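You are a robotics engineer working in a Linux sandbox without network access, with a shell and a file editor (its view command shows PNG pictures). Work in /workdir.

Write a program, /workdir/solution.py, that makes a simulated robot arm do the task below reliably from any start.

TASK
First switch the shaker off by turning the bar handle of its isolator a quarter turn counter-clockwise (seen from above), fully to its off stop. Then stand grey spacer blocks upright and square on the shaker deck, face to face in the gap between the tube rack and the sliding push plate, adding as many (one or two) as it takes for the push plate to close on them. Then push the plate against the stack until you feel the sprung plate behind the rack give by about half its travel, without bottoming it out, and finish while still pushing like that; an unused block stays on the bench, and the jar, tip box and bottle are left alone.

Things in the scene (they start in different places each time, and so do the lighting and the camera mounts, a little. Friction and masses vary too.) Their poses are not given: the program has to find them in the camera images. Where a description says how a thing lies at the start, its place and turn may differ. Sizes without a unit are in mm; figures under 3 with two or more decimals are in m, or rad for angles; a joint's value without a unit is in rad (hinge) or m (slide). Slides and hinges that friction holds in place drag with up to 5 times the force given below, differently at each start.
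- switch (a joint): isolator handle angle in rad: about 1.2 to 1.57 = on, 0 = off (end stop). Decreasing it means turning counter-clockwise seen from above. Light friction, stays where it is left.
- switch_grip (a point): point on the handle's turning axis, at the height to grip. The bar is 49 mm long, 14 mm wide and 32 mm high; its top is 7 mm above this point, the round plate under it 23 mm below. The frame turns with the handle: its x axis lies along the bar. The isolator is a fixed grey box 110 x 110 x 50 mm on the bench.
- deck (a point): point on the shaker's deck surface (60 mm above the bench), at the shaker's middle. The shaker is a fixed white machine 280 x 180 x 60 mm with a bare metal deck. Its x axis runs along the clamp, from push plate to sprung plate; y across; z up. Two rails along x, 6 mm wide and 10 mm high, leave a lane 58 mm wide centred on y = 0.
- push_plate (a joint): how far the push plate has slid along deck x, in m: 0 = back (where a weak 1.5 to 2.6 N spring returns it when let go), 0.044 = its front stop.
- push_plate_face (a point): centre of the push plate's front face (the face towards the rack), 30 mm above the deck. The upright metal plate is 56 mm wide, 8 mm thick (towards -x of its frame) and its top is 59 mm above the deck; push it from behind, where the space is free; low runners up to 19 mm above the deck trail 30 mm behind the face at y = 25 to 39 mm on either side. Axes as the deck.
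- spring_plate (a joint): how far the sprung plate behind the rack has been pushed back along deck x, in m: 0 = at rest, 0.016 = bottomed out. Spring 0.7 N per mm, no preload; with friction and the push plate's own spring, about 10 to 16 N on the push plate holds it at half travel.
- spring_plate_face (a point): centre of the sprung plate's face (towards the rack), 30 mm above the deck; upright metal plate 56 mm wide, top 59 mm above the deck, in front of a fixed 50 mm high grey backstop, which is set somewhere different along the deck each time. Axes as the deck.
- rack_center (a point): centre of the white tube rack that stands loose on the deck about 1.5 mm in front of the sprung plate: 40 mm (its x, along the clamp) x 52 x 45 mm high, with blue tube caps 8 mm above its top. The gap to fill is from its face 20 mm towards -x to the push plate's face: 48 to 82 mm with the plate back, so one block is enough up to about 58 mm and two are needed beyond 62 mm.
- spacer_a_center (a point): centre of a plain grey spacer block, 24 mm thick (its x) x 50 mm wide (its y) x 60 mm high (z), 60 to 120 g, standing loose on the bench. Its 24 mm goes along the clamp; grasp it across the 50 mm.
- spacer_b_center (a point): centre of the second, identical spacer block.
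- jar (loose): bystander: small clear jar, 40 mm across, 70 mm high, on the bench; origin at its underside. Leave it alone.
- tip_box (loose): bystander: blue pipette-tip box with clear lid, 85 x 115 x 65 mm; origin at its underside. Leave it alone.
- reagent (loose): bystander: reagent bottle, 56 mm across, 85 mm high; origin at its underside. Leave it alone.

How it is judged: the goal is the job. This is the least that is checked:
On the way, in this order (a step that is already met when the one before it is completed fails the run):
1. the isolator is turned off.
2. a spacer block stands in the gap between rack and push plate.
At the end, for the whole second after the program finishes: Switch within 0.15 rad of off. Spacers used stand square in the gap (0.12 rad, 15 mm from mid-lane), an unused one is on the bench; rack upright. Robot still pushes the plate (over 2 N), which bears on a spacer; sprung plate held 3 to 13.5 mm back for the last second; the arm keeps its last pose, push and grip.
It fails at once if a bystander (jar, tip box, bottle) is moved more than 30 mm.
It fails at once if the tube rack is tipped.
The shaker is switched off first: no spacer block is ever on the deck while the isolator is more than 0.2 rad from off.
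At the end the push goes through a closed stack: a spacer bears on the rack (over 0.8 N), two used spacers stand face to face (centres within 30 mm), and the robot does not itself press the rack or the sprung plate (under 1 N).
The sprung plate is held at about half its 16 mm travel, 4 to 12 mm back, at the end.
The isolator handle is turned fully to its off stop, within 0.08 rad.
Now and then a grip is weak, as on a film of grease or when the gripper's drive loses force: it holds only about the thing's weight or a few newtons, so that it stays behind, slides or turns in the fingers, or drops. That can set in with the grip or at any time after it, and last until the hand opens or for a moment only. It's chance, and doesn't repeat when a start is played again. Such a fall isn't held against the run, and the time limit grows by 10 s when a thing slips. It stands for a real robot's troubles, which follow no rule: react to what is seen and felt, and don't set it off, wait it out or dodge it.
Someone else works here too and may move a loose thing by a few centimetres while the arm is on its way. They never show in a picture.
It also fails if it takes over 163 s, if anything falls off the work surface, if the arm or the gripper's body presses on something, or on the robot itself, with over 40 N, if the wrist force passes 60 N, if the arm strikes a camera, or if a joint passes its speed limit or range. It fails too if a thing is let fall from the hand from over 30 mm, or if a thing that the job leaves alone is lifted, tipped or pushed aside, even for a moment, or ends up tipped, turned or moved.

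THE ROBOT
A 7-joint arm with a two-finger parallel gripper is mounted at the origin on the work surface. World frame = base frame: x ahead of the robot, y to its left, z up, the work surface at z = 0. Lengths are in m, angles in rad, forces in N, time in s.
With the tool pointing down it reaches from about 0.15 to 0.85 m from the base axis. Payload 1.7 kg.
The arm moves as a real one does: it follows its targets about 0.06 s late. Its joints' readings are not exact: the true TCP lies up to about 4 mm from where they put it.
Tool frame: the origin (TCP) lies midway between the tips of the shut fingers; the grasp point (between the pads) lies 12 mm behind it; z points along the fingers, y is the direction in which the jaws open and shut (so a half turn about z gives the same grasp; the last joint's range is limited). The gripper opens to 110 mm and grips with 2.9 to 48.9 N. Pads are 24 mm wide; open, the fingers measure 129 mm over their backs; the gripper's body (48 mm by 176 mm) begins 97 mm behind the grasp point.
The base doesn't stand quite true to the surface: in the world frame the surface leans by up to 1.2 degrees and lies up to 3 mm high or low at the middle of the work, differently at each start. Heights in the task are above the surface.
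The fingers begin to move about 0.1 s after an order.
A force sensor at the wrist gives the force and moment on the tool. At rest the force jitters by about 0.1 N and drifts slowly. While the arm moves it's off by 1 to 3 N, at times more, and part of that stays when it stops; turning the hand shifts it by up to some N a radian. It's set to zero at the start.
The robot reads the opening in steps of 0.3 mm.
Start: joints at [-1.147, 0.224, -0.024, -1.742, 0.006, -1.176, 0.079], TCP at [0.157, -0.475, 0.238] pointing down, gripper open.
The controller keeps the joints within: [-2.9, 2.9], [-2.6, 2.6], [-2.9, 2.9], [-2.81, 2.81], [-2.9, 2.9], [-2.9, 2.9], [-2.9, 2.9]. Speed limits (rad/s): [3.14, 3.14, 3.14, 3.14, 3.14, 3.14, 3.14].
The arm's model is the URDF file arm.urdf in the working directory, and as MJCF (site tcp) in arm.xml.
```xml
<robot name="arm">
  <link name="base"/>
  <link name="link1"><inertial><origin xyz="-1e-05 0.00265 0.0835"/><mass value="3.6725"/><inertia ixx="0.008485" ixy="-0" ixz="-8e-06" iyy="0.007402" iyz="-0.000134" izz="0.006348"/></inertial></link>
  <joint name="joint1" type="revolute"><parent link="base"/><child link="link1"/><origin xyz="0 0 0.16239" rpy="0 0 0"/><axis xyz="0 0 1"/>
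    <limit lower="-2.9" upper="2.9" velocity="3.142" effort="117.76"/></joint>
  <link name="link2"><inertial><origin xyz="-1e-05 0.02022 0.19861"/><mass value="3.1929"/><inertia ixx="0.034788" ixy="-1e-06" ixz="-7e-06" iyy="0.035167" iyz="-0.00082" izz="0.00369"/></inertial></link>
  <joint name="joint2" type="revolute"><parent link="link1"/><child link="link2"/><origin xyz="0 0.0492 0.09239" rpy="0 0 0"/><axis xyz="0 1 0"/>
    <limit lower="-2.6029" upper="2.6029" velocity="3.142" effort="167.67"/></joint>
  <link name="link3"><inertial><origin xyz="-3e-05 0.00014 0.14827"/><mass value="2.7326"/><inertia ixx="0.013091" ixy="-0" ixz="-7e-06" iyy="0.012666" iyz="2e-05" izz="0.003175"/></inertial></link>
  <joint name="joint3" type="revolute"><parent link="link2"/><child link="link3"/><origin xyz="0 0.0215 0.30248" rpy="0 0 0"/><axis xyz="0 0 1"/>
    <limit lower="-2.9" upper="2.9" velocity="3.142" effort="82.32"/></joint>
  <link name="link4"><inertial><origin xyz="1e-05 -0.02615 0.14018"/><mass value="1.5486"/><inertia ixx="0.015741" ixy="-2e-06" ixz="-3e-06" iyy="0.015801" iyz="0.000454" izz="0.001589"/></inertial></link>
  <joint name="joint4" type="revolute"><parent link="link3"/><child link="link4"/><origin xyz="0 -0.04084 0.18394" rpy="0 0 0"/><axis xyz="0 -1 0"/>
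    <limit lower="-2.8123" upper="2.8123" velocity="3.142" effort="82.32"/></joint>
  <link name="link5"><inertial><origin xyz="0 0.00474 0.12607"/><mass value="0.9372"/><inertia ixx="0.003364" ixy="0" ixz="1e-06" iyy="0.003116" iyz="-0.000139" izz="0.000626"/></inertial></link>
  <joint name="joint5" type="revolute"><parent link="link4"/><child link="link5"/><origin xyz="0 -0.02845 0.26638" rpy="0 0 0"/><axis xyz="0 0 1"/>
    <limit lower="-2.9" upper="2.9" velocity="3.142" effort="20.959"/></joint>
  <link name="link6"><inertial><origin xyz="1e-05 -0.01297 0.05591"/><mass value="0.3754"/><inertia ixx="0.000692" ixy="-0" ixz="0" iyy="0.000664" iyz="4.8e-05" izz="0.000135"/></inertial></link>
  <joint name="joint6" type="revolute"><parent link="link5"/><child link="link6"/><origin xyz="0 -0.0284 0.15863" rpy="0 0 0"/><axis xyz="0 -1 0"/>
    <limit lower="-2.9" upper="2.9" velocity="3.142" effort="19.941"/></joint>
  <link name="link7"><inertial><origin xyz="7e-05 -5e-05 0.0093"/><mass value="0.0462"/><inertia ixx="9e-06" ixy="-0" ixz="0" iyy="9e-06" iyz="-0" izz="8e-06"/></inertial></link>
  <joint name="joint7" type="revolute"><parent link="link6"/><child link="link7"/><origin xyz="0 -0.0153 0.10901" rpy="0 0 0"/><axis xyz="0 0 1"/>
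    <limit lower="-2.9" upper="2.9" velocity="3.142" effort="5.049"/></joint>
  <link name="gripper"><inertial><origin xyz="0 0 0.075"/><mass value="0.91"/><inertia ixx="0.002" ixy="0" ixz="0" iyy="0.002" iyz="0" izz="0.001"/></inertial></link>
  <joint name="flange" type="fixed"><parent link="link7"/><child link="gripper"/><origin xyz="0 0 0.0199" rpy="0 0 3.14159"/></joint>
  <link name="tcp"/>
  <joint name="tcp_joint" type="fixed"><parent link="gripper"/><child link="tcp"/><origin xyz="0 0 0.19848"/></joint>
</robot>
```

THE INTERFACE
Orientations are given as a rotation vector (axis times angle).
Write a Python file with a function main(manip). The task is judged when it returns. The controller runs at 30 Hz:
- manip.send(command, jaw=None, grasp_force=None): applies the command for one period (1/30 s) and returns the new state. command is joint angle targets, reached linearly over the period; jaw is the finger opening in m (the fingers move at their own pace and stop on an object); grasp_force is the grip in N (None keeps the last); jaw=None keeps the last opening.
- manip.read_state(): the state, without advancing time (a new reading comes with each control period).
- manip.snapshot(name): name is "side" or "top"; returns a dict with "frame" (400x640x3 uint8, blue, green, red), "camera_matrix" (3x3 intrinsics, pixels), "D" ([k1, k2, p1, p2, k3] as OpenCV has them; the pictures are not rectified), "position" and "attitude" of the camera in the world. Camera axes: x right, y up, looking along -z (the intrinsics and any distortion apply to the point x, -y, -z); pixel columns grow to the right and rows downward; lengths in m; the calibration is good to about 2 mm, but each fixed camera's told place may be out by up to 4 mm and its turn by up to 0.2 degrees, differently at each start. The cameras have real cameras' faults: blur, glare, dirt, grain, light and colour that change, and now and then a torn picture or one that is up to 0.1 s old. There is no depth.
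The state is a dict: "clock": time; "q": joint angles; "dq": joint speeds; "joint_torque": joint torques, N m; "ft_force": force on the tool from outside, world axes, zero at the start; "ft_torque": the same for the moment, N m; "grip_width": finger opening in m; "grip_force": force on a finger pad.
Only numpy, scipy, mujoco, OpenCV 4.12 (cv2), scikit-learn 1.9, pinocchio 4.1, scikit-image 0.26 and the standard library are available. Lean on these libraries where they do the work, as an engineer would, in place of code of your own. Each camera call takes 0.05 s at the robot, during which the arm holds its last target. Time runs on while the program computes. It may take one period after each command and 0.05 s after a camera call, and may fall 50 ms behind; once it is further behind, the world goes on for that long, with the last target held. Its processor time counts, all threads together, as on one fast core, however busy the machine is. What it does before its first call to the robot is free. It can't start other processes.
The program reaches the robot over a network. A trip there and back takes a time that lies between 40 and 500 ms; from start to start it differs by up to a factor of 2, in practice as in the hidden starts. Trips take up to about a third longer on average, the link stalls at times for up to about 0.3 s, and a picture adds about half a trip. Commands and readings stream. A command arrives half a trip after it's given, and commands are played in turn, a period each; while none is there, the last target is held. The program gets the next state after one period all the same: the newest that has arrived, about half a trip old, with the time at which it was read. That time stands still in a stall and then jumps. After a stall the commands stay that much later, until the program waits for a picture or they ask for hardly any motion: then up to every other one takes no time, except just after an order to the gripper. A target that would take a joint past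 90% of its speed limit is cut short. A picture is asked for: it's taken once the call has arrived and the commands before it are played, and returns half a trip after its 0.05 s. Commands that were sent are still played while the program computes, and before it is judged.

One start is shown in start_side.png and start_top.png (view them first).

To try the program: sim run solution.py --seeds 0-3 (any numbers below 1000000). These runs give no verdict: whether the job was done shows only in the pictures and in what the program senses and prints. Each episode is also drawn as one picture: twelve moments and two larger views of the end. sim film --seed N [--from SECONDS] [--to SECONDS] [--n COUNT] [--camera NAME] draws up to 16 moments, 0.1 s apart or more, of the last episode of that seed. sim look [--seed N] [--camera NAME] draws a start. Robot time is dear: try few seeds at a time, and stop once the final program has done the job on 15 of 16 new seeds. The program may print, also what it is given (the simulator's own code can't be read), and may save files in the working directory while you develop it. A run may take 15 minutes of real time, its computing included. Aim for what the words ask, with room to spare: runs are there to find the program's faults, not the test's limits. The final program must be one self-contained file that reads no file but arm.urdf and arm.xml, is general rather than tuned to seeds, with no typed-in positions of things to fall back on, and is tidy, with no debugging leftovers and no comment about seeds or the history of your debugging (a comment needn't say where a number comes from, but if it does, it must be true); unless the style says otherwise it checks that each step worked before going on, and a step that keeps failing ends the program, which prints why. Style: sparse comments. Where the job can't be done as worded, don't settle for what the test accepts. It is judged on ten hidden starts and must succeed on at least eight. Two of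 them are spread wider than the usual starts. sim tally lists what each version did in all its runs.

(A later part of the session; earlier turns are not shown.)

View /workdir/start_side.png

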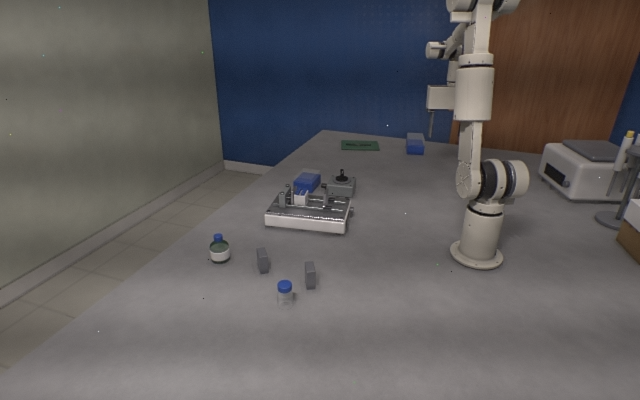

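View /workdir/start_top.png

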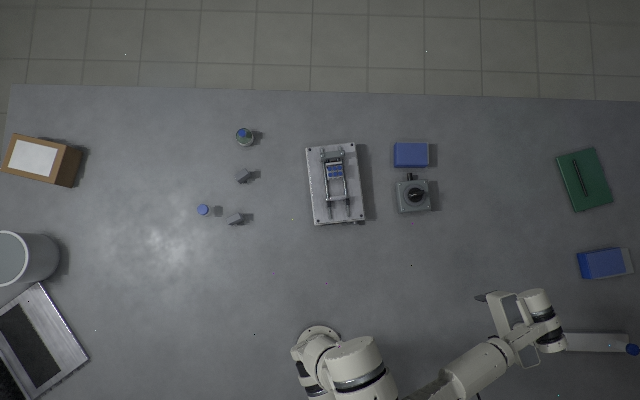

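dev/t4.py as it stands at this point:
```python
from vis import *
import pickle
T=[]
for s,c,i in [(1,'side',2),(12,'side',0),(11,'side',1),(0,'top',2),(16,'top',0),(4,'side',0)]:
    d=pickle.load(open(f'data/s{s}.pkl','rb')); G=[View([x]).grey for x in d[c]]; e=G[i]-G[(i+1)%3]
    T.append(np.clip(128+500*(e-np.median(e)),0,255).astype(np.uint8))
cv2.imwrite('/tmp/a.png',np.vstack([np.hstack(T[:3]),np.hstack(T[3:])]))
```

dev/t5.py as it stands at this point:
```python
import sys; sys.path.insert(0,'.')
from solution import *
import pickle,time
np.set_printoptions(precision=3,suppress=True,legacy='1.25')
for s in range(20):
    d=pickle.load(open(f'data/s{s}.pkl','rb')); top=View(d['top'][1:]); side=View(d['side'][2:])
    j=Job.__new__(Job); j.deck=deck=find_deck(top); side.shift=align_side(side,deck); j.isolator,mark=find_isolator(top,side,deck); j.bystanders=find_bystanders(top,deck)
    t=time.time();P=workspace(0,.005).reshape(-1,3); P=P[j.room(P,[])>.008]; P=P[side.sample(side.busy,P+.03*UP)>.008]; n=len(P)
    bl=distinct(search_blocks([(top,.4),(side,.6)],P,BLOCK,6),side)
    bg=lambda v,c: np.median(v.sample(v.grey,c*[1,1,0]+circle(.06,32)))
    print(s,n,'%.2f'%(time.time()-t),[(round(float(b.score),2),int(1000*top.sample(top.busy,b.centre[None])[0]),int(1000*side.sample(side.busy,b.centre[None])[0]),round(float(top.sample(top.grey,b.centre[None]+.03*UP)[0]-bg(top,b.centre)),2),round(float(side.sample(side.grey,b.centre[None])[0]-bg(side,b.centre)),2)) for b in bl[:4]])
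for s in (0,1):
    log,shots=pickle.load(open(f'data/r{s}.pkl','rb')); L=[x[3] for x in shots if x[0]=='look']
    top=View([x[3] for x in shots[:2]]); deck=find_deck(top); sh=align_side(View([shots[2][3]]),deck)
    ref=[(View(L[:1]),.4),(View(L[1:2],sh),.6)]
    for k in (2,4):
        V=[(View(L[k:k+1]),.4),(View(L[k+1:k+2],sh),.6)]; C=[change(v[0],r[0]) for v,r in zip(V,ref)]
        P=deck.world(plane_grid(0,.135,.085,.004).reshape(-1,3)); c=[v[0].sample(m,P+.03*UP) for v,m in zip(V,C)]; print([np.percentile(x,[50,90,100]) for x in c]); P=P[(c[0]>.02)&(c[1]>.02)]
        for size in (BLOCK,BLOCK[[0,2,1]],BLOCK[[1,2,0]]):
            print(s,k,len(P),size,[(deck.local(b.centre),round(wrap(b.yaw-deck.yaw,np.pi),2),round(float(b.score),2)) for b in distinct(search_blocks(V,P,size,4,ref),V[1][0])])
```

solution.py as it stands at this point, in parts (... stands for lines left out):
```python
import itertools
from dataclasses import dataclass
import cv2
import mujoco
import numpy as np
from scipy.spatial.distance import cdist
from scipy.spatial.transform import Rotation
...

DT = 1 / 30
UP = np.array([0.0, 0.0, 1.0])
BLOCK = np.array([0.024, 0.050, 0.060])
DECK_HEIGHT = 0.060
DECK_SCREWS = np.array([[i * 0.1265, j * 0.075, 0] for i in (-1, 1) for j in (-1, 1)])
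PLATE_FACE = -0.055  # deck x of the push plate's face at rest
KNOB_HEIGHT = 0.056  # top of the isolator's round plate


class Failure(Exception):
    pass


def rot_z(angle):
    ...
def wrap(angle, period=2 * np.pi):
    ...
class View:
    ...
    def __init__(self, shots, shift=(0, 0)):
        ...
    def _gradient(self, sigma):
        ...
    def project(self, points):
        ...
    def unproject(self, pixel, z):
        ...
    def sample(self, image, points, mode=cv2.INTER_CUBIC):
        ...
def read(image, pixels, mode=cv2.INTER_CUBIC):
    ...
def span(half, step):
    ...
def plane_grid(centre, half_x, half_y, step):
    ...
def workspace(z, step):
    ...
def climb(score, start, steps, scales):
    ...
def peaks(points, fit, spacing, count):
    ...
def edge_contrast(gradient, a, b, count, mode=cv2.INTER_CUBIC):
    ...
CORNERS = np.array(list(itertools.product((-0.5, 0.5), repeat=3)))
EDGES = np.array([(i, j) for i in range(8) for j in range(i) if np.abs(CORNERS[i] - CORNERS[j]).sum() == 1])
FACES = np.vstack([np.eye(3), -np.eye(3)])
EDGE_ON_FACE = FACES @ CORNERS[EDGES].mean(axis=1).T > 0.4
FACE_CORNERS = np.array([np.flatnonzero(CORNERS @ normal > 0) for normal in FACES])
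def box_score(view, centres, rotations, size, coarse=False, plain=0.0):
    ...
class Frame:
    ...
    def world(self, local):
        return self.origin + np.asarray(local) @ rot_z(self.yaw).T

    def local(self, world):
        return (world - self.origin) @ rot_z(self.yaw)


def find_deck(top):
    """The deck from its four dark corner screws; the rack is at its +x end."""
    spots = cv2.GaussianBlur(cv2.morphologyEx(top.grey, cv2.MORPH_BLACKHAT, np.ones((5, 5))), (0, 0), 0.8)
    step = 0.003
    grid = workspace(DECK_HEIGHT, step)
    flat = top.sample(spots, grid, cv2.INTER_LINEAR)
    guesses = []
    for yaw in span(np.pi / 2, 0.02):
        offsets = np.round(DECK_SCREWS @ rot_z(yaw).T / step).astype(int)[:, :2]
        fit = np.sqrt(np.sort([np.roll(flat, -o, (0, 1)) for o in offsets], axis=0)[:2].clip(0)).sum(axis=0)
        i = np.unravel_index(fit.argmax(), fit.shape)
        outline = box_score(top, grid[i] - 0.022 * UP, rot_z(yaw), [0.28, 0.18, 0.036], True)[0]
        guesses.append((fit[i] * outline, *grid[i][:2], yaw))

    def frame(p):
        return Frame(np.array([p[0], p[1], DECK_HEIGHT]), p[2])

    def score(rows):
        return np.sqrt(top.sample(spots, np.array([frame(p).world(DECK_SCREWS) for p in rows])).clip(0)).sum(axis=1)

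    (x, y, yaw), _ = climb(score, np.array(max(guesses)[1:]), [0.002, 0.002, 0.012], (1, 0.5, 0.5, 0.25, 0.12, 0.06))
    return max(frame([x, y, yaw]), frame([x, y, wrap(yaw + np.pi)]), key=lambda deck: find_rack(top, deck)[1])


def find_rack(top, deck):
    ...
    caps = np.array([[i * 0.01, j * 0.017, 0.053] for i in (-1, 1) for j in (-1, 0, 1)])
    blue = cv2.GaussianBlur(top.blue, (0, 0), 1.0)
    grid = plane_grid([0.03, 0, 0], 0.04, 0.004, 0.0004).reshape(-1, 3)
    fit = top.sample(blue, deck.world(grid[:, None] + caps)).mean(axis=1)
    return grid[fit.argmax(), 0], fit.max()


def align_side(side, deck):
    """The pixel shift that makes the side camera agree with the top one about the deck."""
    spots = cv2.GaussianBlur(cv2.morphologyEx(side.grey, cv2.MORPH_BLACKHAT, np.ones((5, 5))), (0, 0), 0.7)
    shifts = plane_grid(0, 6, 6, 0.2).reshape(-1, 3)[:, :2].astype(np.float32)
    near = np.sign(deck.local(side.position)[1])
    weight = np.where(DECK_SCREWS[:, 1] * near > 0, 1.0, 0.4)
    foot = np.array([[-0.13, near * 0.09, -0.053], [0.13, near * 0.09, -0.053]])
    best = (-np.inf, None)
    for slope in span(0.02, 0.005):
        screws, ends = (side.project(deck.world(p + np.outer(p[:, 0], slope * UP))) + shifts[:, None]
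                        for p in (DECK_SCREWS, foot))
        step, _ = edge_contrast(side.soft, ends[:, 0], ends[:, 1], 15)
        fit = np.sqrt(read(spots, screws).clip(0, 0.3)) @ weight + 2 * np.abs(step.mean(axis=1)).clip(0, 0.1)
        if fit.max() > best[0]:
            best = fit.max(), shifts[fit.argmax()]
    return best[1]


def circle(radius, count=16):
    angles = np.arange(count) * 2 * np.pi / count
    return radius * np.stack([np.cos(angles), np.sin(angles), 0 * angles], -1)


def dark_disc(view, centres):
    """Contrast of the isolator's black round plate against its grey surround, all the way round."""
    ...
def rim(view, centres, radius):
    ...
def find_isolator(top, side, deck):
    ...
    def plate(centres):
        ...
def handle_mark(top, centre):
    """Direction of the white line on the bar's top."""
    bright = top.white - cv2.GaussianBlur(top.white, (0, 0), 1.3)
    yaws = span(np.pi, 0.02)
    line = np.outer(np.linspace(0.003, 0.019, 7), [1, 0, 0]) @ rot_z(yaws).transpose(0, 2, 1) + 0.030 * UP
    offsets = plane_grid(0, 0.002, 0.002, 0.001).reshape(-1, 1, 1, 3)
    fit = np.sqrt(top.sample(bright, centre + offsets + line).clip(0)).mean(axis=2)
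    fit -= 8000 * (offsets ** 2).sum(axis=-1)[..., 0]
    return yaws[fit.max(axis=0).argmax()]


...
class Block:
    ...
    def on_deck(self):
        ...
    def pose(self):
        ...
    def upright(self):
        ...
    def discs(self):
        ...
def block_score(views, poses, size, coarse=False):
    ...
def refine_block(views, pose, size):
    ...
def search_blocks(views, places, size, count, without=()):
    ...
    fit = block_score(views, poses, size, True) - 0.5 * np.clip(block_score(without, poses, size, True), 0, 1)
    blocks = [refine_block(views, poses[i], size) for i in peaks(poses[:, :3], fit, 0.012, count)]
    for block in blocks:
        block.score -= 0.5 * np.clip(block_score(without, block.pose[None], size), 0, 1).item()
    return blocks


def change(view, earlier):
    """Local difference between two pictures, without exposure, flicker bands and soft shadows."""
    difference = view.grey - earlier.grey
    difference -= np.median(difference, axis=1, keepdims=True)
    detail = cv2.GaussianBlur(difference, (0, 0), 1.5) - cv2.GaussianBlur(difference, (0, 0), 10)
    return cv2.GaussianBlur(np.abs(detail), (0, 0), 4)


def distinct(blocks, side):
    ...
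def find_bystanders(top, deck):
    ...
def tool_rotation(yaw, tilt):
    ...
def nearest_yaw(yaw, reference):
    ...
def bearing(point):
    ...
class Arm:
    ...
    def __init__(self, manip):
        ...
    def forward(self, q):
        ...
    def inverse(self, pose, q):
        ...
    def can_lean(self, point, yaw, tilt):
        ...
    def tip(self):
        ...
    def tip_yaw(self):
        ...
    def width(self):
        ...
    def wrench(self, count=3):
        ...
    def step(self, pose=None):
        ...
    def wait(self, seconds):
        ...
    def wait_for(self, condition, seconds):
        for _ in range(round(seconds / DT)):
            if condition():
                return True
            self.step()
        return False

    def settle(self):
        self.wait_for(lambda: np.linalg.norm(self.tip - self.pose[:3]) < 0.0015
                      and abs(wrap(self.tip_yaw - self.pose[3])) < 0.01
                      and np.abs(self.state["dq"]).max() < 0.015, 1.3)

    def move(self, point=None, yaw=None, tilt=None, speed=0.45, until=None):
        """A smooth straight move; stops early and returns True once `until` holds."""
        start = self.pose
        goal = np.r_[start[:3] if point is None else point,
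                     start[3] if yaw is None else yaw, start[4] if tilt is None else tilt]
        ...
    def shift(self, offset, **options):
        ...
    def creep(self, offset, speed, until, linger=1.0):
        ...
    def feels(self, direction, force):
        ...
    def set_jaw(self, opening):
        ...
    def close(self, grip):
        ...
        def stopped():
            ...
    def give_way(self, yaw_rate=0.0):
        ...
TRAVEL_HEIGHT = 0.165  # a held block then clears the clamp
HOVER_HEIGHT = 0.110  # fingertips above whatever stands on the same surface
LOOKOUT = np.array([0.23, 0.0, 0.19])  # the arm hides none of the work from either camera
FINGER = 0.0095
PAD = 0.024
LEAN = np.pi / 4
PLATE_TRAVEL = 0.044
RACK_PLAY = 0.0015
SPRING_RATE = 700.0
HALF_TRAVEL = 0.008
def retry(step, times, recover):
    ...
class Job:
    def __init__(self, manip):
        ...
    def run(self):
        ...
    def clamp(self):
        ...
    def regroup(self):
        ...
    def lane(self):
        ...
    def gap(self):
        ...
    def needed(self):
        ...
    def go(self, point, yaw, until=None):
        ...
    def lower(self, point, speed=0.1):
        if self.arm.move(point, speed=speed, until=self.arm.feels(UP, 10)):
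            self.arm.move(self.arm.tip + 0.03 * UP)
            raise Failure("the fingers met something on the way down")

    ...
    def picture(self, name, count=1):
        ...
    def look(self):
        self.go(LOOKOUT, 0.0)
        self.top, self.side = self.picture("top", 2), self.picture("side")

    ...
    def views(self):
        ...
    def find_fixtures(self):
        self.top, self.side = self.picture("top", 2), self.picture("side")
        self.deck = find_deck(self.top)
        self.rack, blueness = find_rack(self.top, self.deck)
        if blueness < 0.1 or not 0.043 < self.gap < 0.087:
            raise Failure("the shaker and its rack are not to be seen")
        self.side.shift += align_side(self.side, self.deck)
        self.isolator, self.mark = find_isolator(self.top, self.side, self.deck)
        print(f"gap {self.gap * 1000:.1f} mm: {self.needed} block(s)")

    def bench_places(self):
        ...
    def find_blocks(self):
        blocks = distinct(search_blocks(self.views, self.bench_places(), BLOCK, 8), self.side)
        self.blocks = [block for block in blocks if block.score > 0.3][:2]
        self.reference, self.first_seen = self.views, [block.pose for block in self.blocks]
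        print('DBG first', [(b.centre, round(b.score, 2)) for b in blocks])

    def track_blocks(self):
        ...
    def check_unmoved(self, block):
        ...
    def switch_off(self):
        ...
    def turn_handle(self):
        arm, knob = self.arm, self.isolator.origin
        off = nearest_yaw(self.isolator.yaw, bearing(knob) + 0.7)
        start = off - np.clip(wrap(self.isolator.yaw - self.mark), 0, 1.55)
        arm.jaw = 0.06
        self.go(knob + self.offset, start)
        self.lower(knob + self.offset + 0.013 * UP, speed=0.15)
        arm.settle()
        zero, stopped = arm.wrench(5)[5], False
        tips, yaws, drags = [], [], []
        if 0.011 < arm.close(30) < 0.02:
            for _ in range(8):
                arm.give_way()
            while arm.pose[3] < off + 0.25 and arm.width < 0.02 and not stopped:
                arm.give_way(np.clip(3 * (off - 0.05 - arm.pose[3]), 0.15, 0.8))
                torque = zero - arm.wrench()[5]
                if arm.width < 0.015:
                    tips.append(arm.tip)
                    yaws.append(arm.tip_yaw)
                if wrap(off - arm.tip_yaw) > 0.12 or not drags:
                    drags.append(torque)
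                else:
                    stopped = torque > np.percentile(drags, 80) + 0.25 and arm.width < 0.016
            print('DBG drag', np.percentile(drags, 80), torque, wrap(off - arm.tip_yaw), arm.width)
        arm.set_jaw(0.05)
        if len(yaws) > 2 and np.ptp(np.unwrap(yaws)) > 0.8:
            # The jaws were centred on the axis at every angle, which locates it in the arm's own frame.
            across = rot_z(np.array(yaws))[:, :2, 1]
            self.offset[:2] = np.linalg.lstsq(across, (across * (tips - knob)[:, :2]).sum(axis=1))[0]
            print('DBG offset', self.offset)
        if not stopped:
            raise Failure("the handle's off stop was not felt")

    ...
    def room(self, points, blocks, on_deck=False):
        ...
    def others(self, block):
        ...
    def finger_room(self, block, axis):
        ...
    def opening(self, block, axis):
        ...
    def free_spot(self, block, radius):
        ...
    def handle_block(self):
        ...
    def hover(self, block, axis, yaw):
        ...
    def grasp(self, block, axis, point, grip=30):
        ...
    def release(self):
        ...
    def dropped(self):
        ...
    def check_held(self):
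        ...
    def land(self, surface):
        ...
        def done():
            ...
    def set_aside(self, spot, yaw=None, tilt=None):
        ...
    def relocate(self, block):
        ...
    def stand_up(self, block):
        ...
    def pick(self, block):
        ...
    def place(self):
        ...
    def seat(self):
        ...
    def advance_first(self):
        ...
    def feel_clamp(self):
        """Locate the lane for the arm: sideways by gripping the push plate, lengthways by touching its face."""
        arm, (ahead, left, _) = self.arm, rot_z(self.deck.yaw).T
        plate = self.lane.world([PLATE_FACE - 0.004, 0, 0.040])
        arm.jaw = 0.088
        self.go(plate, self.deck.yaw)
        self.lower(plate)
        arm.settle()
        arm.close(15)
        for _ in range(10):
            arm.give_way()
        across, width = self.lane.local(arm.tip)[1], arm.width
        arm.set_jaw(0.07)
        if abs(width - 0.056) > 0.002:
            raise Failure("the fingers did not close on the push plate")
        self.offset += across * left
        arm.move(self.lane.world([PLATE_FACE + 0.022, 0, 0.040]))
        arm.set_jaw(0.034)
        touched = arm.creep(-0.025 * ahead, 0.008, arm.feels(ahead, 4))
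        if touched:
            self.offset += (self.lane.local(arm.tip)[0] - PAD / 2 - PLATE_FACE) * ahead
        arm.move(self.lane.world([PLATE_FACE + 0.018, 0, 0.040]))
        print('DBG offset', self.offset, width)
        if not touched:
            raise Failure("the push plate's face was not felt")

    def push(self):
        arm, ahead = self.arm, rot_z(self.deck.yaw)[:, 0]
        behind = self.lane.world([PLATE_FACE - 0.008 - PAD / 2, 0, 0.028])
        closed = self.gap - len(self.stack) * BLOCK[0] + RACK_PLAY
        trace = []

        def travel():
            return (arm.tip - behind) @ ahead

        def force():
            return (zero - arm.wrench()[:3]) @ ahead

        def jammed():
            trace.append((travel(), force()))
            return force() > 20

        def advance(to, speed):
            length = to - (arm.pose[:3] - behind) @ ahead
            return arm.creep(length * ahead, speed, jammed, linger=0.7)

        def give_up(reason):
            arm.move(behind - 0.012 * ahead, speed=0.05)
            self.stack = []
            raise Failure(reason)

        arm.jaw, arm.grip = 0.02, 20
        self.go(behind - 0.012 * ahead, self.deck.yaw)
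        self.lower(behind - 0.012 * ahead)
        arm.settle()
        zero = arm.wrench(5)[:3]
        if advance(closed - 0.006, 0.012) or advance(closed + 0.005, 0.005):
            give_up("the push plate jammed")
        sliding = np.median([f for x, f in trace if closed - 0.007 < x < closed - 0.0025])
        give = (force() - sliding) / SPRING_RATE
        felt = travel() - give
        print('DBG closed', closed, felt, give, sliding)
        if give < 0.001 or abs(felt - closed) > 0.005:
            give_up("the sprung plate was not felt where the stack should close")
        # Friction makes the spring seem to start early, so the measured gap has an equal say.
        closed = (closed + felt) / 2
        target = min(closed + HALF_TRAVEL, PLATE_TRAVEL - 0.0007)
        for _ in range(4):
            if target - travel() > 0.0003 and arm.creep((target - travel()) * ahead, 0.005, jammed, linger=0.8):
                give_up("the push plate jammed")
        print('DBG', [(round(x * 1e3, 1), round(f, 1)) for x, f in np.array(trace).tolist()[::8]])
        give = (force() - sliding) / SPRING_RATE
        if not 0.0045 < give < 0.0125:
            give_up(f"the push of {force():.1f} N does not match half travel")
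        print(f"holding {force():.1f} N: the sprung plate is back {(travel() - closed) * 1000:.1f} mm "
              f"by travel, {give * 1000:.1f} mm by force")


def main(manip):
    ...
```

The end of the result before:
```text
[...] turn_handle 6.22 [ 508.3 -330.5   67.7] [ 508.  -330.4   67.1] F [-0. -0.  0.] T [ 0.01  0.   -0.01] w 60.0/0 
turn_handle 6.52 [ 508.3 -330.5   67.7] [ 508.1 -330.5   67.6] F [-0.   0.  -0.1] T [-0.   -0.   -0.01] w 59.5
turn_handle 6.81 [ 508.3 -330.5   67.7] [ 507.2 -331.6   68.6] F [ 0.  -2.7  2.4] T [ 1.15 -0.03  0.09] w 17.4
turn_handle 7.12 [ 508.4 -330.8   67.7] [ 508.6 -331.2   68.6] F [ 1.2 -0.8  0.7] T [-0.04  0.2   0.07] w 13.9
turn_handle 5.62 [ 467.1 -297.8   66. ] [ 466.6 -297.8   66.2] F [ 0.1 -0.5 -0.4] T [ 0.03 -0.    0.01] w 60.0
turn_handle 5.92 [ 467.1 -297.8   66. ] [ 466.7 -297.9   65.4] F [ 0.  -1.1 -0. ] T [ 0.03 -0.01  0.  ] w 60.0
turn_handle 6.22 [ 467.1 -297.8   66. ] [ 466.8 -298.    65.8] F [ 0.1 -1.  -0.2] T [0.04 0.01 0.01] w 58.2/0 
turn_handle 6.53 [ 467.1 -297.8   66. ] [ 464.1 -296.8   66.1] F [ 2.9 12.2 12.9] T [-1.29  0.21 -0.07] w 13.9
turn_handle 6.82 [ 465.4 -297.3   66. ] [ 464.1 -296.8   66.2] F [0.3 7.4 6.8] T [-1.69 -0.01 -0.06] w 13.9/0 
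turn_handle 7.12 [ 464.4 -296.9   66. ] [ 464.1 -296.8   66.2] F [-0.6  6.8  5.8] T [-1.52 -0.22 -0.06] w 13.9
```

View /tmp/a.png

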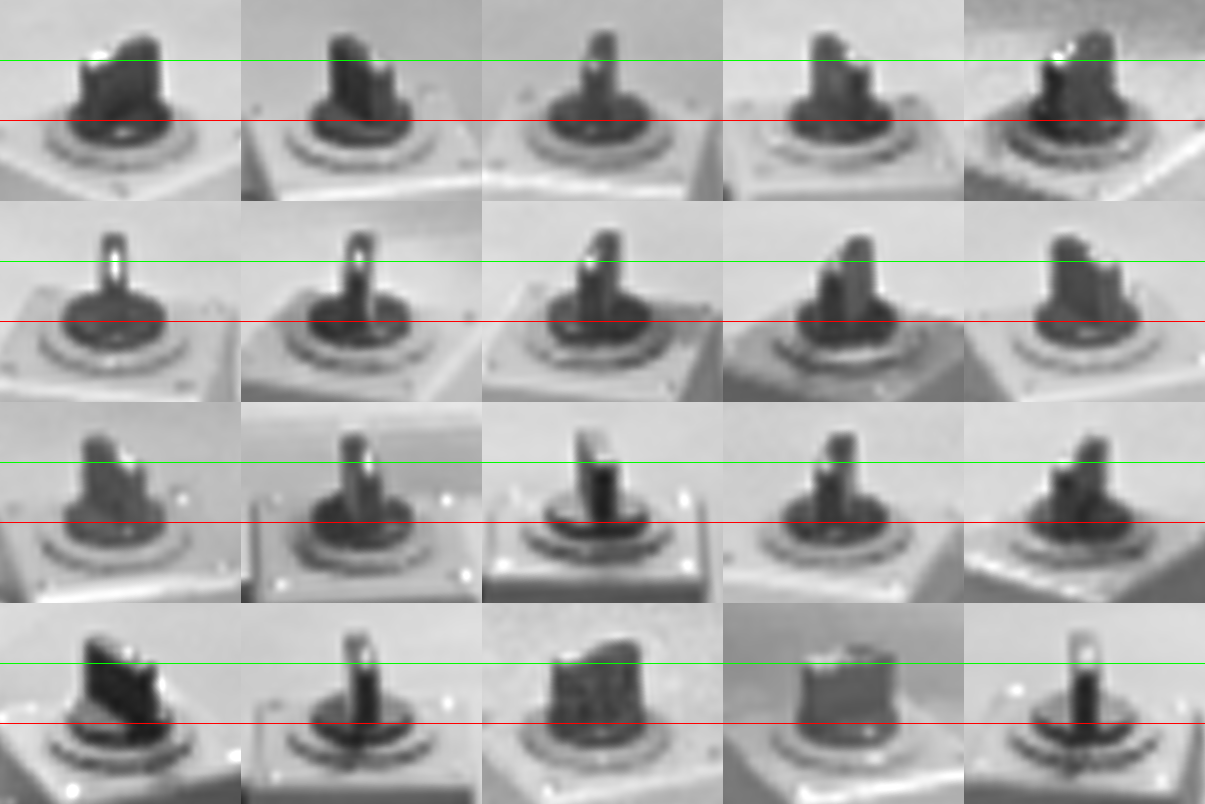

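```bash
cd /workdir; python - <<'E'
s=open('solution.py').read()
def rep(a,b):
    global s
    assert a in s,a
    s=s.replace(a,b)
rep("KNOB_HEIGHT = 0.056  # top of the isolator's round plate","KNOB_HEIGHT = 0.056  # outline of the isolator's round plate\nBAR_TOP = 0.035  # above that outline")
rep("+ 0.030 * UP\n","+ BAR_TOP * UP\n")
a=s.index("def align_side"); b=s.index("def circle")
s=s[:a]+'''def align_side(side, deck):
    """The pixel shift that makes the side camera agree with the top one about the shaker."""
    spots = dark_spots(side)
    shifts = plane_grid(0, 5, 5, 0.2).reshape(-1, 3)[:, :2].astype(np.float32)
    near = np.sign(deck.local(side.position)[1])
    weight = np.where(DECK_SCREWS[:, 1] * near > 0, 1.0, 0.4)
    wall = np.array([[x, near * 0.089, z] for x in (-0.139, 0.139) for z in (-0.053, -0.008)])
    best = (-np.inf, None)
    for slope in span(0.02, 0.005):
        screws, corners = (side.project(deck.world(p + np.outer(p[:, 0], slope * UP))) + shifts[:, None]
                           for p in (DECK_SCREWS, wall))
        across, _ = edge_contrast(side.soft, corners[:, [0, 0, 2]], corners[:, [2, 1, 3]], 9)
        outline = np.abs((across / (np.abs(across) + 0.05)).mean(axis=2)) @ [1.2, 0.4, 0.4]
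        fit = np.sqrt(read(spots, screws).clip(0, 0.3)) @ weight + outline
        if fit.max() > best[0]:
            best = fit.max(), shifts[fit.argmax()]
    return best[1]


'''+s[b:]
rep('''    spots = cv2.GaussianBlur(cv2.morphologyEx(top.grey, cv2.MORPH_BLACKHAT, np.ones((5, 5))), (0, 0), 0.8)
''','''    spots = dark_spots(top)
''')
rep("def find_deck",'''def dark_spots(view):
    return cv2.GaussianBlur(cv2.morphologyEx(view.grey, cv2.MORPH_BLACKHAT, np.ones((5, 5))), (0, 0), 0.75)


def find_deck''')
rep('''self.picture("top", 2), self.picture("side")
        self.deck''','''self.picture("top", 2), self.picture("side", 2)
        self.deck''')
rep('''        if self.arm.move(point, speed=speed, until=self.arm.feels(UP, 10)):
            self.arm.move(self.arm.tip + 0.03 * UP)
            raise Failure("the fingers met something on the way down")
''','''        """Go down to `point`, ending clear of the surface: a finger that opens or shuts on it would jam."""
        arm = self.arm
        blocked, touching = arm.feels(UP, 10), arm.feels(UP, 3.5)
        if not arm.move(point, speed=speed, until=blocked):
            arm.settle(blocked)
        if blocked() and arm.tip[2] > point[2] + 0.006:
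            arm.move(arm.tip + 0.03 * UP)
            raise Failure("the fingers met something on the way down")
        if touching():
            print('DBG touched', arm.tip[2] - point[2])
            arm.move(np.r_[point[:2], arm.tip[2] + 0.004])
''')
rep('''    def settle(self):
        self.wait_for(lambda: np.linalg.norm(self.tip - self.pose[:3]) < 0.0015
                      and abs(wrap(self.tip_yaw - self.pose[3])) < 0.01
                      and np.abs(self.state["dq"]).max() < 0.015, 1.3)
''','''    def settle(self, until=lambda: False):
        def arrived():
            return np.linalg.norm(self.tip - self.pose[:3]) < 0.0015 and np.abs(self.state["dq"]).max() < 0.015

        self.wait_for(lambda: arrived() or until(), 1.3)
''')
rep('''0.013 * UP, speed=0.15)
        arm.settle()
''','''(BAR_TOP - 0.016) * UP, speed=0.15)
''')
rep('''        self.lower(plate)
        arm.settle()
''','''        self.lower(plate)
''')
rep('''        self.lower(behind - 0.012 * ahead)
        arm.settle()
''','''        self.lower(behind - 0.012 * ahead)
''')
rep("arm.set_jaw(0.05)\n","arm.set_jaw(0.026)\n")
rep('''        blocks = distinct(search_blocks(self.views, self.bench_places(), BLOCK, 8), self.side)
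''','''        blocks = search_blocks(self.views, self.bench_places(), BLOCK, 8)
        for block in blocks:
            block.score -= off_grey(self.top, self.side, block)
        blocks = distinct(blocks, self.side)
''')
rep("def change(",'''def off_grey(top, side, block):
    """A penalty for not looking like a block: its top a little darker than the bench, its sides more so."""
    def contrast(view, point):
        bench = view.sample(view.grey, block.centre * [1, 1, 0] + circle(0.06, 32))
        return np.median(view.sample(view.grey, point + circle(0.004, 4))) - np.median(bench)

    above, beside = contrast(top, block.centre + BLOCK[2] / 2 * UP), contrast(side, block.centre)
    return min(0.08, 0.4 * (max(0, abs(above + 0.1) - 0.17) + max(0, beside + 0.1)))


def change(''')
rep("block.score > 0.3][:2]","block.score > 0.28][:2]")
open('solution.py','w').write(s)
E
cat > dev/t8.py <<'E'
import sys; sys.path.insert(0,'.')
from solution import *
import pickle,time
np.set_printoptions(precision=2,suppress=True,legacy='1.25',linewidth=200)
for s in range(20):
    d=pickle.load(open(f'data/s{s}.pkl','rb')); top=View(d['top'][:2]); deck=find_deck(top)
    sh=np.array([align_side(View([x]),deck) for x in d['side']]); side=View(d['side'][:2],np.median(sh,0))
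    j=Job.__new__(Job); j.top,j.side,j.deck=top,side,deck; j.isolator,mark=find_isolator(top,side,deck)
    import solution; out=[]; solution.print=lambda *a: out.append(a); j.find_blocks()
    print(s,sh.ravel(),'%.2f'%(j.isolator.yaw-mark),[(round(float(b[1]),2),int(b[0][2]*1e3)) for b in out[0][1][:4]])
for s in (0,1,3,6,12):
    log,shots=pickle.load(open(f'data/r{s}.pkl','rb')); top=View([x[3] for x in shots[:2]]); deck=find_deck(top); side=View([shots[2][3]]); side.shift+=align_side(side,deck); iso,m=find_isolator(top,side,deck)
    print(s,np.array([wrap(iso.yaw-handle_mark(View([x[3]]),iso.origin)) for x in shots[3:] if x[1]=='top']))
E
python dev/t8.py
```

```text
0 [2.8 0.4 2.8 0.4 2.8 0.4 2.8 0.4 2.8 0.4] 1.37 [(0.45, 33), (0.4, 34), (0.24, 22), (0.22, 32)]
1 [ 0.4 -1.   0.4 -1.   0.4 -1.   0.4 -1.   0.4 -1. ] 1.33 [(0.44, 33), (0.37, 28), (0.24, 31), (0.22, 24)]
2 [0.  0.8 0.  0.8 0.  0.8] 1.46 [(0.45, 31), (0.45, 31), (0.17, 24), (0.16, 33)]
3 [ 0.2 -0.4  0.2 -0.4  0.2 -0.4] 1.37 [(0.51, 26), (0.5, 27), (0.19, 25), (0.15, 22)]
4 [-0.4  0.2 -0.4  0.2 -0.6  0.2] 1.52 [(0.53, 31), (0.49, 28), (0.25, 25), (0.21, 30)]
5 [0.6 0.2 0.6 0.2 0.6 0.2] 1.35 [(0.45, 35), (0.42, 34), (0.18, 30), (0.14, 25)]
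6 [-0.4 -1.6 -0.2 -1.6 -0.4 -1.6] 1.31 [(0.46, 26), (0.43, 29), (0.26, 30), (0.26, 30)]
7 [1.2 2.  1.2 2.  1.4 2. ] 1.56 [(0.47, 38), (0.36, 27), (0.21, 34), (0.18, 27)]
8 [ 0.  -0.6  0.  -0.6  0.  -0.6] 1.39 [(0.43, 26), (0.43, 26), (0.22, 29), (0.19, 22)]
9 [0.4 2.2 0.4 2.4 0.4 2.4] 1.39 [(0.43, 30), (0.42, 28), (0.19, 32), (0.19, 25)]
10 [0. 1. 0. 1. 0. 1.] 1.29 [(0.47, 33), (0.37, 32), (0.21, 29), (0.19, 31)]
11 [-2.2 -0.2 -2.2 -0.2 -2.2 -0.2] 1.39 [(0.46, 28), (0.44, 28), (0.24, 36), (0.13, 35)]
12 [ 0.8  3.4 -0.8 -1.  -0.6 -0.8] 1.42 [(0.53, 24), (0.52, 24), (0.29, 27), (0.26, 35)]
13 [2.  0.4 2.  0.4 2.  0.4] 1.43 [(0.54, 31), (0.38, 30), (0.23, 27), (0.19, 26)]
14 [-0.2 -0.8 -0.4 -0.8 -0.4 -0.8] 1.07 [(0.47, 26), (0.42, 27), (0.21, 32), (0.21, 27)]
15 [1.  0.6 1.  0.6 1.  0.6] 1.34 [(0.44, 29), (0.42, 27), (0.18, 25), (0.12, 30)]
16 [-2.  -1.8 -2.  -1.8 -2.  -1.8] 1.49 [(0.47, 23), (0.44, 27), (0.21, 32), (0.18, 29)]
17 [ 0.2 -2.4  0.  -2.4  0.2 -2.2] 1.47 [(0.49, 34), (0.48, 29), (0.21, 27)]
18 [-0.2  0.  -0.2  0.  -0.2  0. ] 1.37 [(0.41, 26), (0.41, 30), (0.22, 33), (0.2, 33)]
19 [ 0.2 -2.   0.2 -2.   0.2 -2. ] 1.40 [(0.48, 26), (0.43, 29), (0.23, 34), (0.22, 34)]
0 [-0.03 -0.03 -0.03 -0.03 -0.03 -0.03]
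1 [0.04 0.04 0.04]
3 [0.15 0.13 0.15 0.13 0.13 0.15]
6 [0.16 0.12 0.08 0.2  0.   0.04 0.1  0.1 ]
12 [-0.11 -0.11 -0.13 -0.05]
```

```bash
cd /workdir; python - <<'E'
s=open('solution.py').read()
a=s.index("def align_side"); b=s.index("def circle")
s=s[:a]+'''def align_side(side, deck):
    """The pixel shift that makes the side camera agree with the top one about the deck's screws."""
    smooth = cv2.GaussianBlur(side.grey, (0, 0), 0.9)
    xx, yy, xy = (cv2.Sobel(smooth, -1, *order, scale=0.25) for order in ((2, 0), (0, 2), (1, 1)))
    spots = ((xx + yy) / 2 - np.hypot((xx - yy) / 2, xy)).clip(0, 0.05)
    shifts = plane_grid(0, 5, 5, 0.2).reshape(-1, 3)[:, :2].astype(np.float32)
    near = np.sign(deck.local(side.position)[1])
    weight = np.where(DECK_SCREWS[:, 1] * near > 0, 1.0, 0.5)
    fits = []
    for slope in span(0.02, 0.005):
        screws = side.project(deck.world(DECK_SCREWS + np.outer(DECK_SCREWS[:, 0], slope * UP)))
        fits.append(np.sqrt(read(spots, screws + shifts[:, None]).clip(0)) @ weight)
    fit = np.max(fits, axis=0) - 0.002 * (shifts ** 2).sum(axis=1)
    align_side.dbg = [(shifts[i], fit[i]) for i in peaks(shifts, fit, 2, 2)]
    return shifts[fit.argmax()]


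'''+s[b:]
open('solution.py','w').write(s)
E
sed -i 's/print(s,sh.ravel(),/print(s,sh.ravel()[:6],[round(float(x[1]),2) for x in align_side.dbg],/' dev/t8.py; python dev/t8.py
```

```text
0 [1.6 1.  1.6 1.  1.6 1. ] [0.65, 0.53] 1.37 [(0.47, 33), (0.39, 36), (0.24, 23), (0.18, 28)]
1 [ 0.  -0.6  0.  -0.6  0.  -0.6] [0.65, 0.47] 1.36 [(0.44, 32), (0.38, 30), (0.23, 33), (0.21, 27)]
2 [-0.6  0.8 -0.6  0.8 -0.6  0.8] [0.61, 0.33] 1.56 [(0.47, 36), (0.45, 32), (0.17, 33), (0.15, 26)]
3 [0. 0. 0. 0. 0. 0.] [0.62, 0.45] 1.37 [(0.51, 27), (0.5, 28), (0.19, 27), (0.15, 24)]
4 [-1.2  0.6 -1.4  0.6 -1.4  0.8] [0.68, 0.42] 1.55 [(0.54, 32), (0.52, 28), (0.25, 27), (0.21, 31)]
5 [-0.2  0.2 -0.4  0.2 -0.4  0.2] [0.62, 0.23] 1.34 [(0.44, 34), (0.42, 35), (0.18, 29), (0.15, 26)]
6 [-0.4 -0.8 -0.6 -1.  -0.4 -0.8] [0.64, 0.43] 1.27 [(0.46, 28), (0.43, 31), (0.2, 36), (0.2, 31)]
7 [-1.2 -0.8 -1.2 -1.  -1.2 -0.8] [0.62, 0.36] 1.56 [(0.53, 31), (0.51, 31), (0.19, 29), (0.19, 21)]
8 [ 0.6 -0.4  0.6 -0.4  0.6 -0.4] [0.63, 0.3] 1.29 [(0.45, 25), (0.42, 28), (0.22, 31), (0.21, 29)]
9 [0.  2.6 0.  2.6 0.  2.6] [0.59, 0.44] 1.39 [(0.43, 30), (0.41, 28), (0.2, 30), (0.18, 25)]
10 [0.4 1.6 0.4 1.6 0.4 1.6] [0.67, 0.5] 1.33 [(0.47, 34), (0.38, 33), (0.19, 33), (0.16, 31)]
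11 [-2.4 -0.2 -2.4  0.  -2.4  0. ] [0.6, 0.3] 1.40 [(0.45, 34), (0.43, 28), (0.27, 31), (0.24, 37)]
12 [-3.2  2.2 -0.6 -0.6 -0.6 -0.6] [0.47, 0.41] 1.41 [(0.53, 24), (0.52, 25), (0.29, 27), (0.26, 36)]
13 [1.2 0.4 1.4 0.2 1.2 0.4] [0.61, 0.35] 1.44 [(0.52, 31), (0.38, 29), (0.22, 25), (0.21, 24)]
14 [-1.   0.4 -1.2  0.4 -1.2  0.4] [0.6, 0.51] 1.07 [(0.47, 30), (0.41, 31), (0.23, 28), (0.2, 28)]
15 [0.8 0.2 0.8 0.  0.8 0.2] [0.47, 0.41] 1.34 [(0.43, 27), (0.42, 28), (0.18, 31), (0.13, 28)]
16 [-2.  -1.6 -2.  -1.6 -2.  -1.6] [0.66, 0.36] 1.51 [(0.47, 24), (0.44, 28), (0.2, 33), (0.2, 29)]
17 [-0.8 -2.4 -0.8 -2.4 -0.8 -2.4] [0.62, 0.36] 1.52 [(0.5, 34), (0.48, 30), (0.31, 34), (0.22, 30)]
18 [-0.2  0.  -0.2  0.  -0.4  0.2] [0.6, 0.45] 1.37 [(0.41, 26), (0.41, 30), (0.22, 33), (0.2, 33)]
19 [-0.2 -2.  -0.2 -2.  -0.2 -2. ] [0.58, 0.48] 1.43 [(0.48, 26), (0.43, 28), (0.22, 34), (0.22, 34)]
0 [-0.05 -0.05 -0.05 -0.05 -0.05 -0.05]
1 [0.04 0.04 0.04]
3 [0.14 0.14 0.14 0.14 0.14 0.14]
6 [0.16 0.12 0.08 0.16 0.02 0.12 0.18 0.16]
12 [-0.11 -0.11 -0.11 -0.11]
```

```bash
cd /workdir; python - <<'E'
s=open('solution.py').read()
def rep(a,b):
    global s
    assert a in s,a
    s=s.replace(a,b)
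rep("def align_side(side, deck):","def align_side(side, deck, rack):")
rep("about the deck's screws.","about the deck's screws and the rack.")
rep('''    fit = np.max(fits, axis=0) - 0.002''','''    caps, wall = (read(cv2.GaussianBlur(side.blue, (0, 0), 1.0), shifts[:, None] + side.project(
        deck.world([[rack + x, near * y, z] for x in (-0.01, 0.01)]))) for y, z in ((0.017, 0.05), (0.026, 0.038)))
    fit = np.max(fits, axis=0) + (caps.min(axis=1) - wall.max(axis=1)) - 0.002''')
rep("align_side(self.side, self.deck)","align_side(self.side, self.deck, self.rack)")
open('solution.py','w').write(s)
E
sed -i 's/align_side(View(\[x\]),deck)/align_side(View([x]),deck,find_rack(top,deck)[0])/; s/align_side(side,deck)/align_side(side,deck,find_rack(top,deck)[0])/' dev/t8.py; python dev/t8.py
```

```text
0 [1.8 0.8 1.6 1.  1.8 0.8] [0.92, 0.65] 1.37 [(0.46, 33), (0.39, 35), (0.24, 23), (0.22, 33)]
1 [ 0.  -0.6  0.  -0.6  0.  -0.6] [0.97, 0.65] 1.36 [(0.44, 32), (0.38, 30), (0.23, 33), (0.21, 27)]
2 [-0.6  0.8 -0.4  0.6 -0.4  0.6] [0.86, 0.46] 1.52 [(0.48, 36), (0.45, 31), (0.17, 32), (0.14, 26)]
3 [ 0.  -0.2  0.  -0.2  0.  -0.2] [0.87, 0.6] 1.37 [(0.51, 26), (0.5, 27), (0.19, 26), (0.16, 22)]
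4 [-1.4  0.4 -1.4  0.6 -1.4  0.6] [0.93, 0.52] 1.55 [(0.54, 32), (0.52, 28), (0.25, 27), (0.21, 31)]
5 [-0.2  0.2 -0.2  0.2 -0.4  0.2] [0.84, 0.45] 1.32 [(0.44, 34), (0.42, 34), (0.19, 30), (0.15, 26)]
6 [-0.4 -1.  -0.6 -1.  -0.4 -1. ] [0.9, 0.6] 1.27 [(0.46, 27), (0.43, 30), (0.19, 30), (0.19, 33)]
7 [-1.2 -0.8 -1.2 -0.8 -1.2 -0.8] [0.9, 0.46] 1.56 [(0.53, 31), (0.51, 31), (0.19, 29), (0.19, 21)]
8 [ 0.8 -0.4  0.8 -0.4  0.8 -0.4] [0.87, 0.48] 1.21 [(0.45, 25), (0.43, 26), (0.21, 28), (0.21, 30)]
9 [0.  2.6 0.  2.6 0.  2.6] [0.84, 0.58] 1.39 [(0.43, 30), (0.41, 28), (0.2, 30), (0.18, 25)]
10 [0.4 1.4 0.2 1.4 0.4 1.4] [0.91, 0.63] 1.34 [(0.47, 34), (0.38, 33), (0.21, 30), (0.19, 32)]
11 [-2.4 -0.2 -2.4 -0.2 -2.4 -0.2] [0.87, 0.48] 1.38 [(0.45, 33), (0.43, 27), (0.27, 31), (0.24, 37)]
12 [-0.6 -0.6 -0.6 -0.6 -0.6 -0.6] [0.67, 0.42] 1.41 [(0.53, 24), (0.52, 25), (0.29, 27), (0.26, 36)]
13 [1.2 0.4 1.4 0.2 1.2 0.4] [0.88, 0.44] 1.44 [(0.52, 31), (0.38, 29), (0.22, 25), (0.21, 24)]
14 [-0.6 -1.  -0.6 -1.2 -0.6 -1. ] [0.78, 0.58] 1.07 [(0.47, 24), (0.42, 29), (0.23, 29), (0.21, 27)]
15 [0.8 0.2 0.8 0.2 0.8 0.2] [0.58, 0.44] 1.34 [(0.43, 27), (0.42, 28), (0.18, 31), (0.13, 28)]
16 [-2.  -1.6 -2.  -1.6 -2.  -1.6] [0.92, 0.43] 1.51 [(0.47, 24), (0.44, 28), (0.2, 33), (0.2, 29)]
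17 [-0.8 -2.4 -0.8 -2.4 -0.8 -2.4] [0.89, 0.51] 1.52 [(0.5, 34), (0.48, 30), (0.31, 34), (0.22, 30)]
18 [-0.2  0.2 -0.2  0.2 -0.2  0.2] [0.91, 0.6] 1.32 [(0.41, 27), (0.41, 31), (0.22, 34), (0.21, 34)]
19 [-0.2 -2.  -0.2 -2.  -0.2 -2. ] [0.76, 0.5] 1.43 [(0.48, 26), (0.43, 28), (0.22, 34), (0.22, 34)]
0 [-0.04 -0.04 -0.04 -0.06 -0.06 -0.04]
1 [0.04 0.04 0.04]
3 [0.14 0.14 0.14 0.14 0.14 0.14]
6 [0.16 0.12 0.08 0.16 0.02 0.12 0.18 0.16]
12 [-0.11 -0.11 -0.11 -0.11]
```

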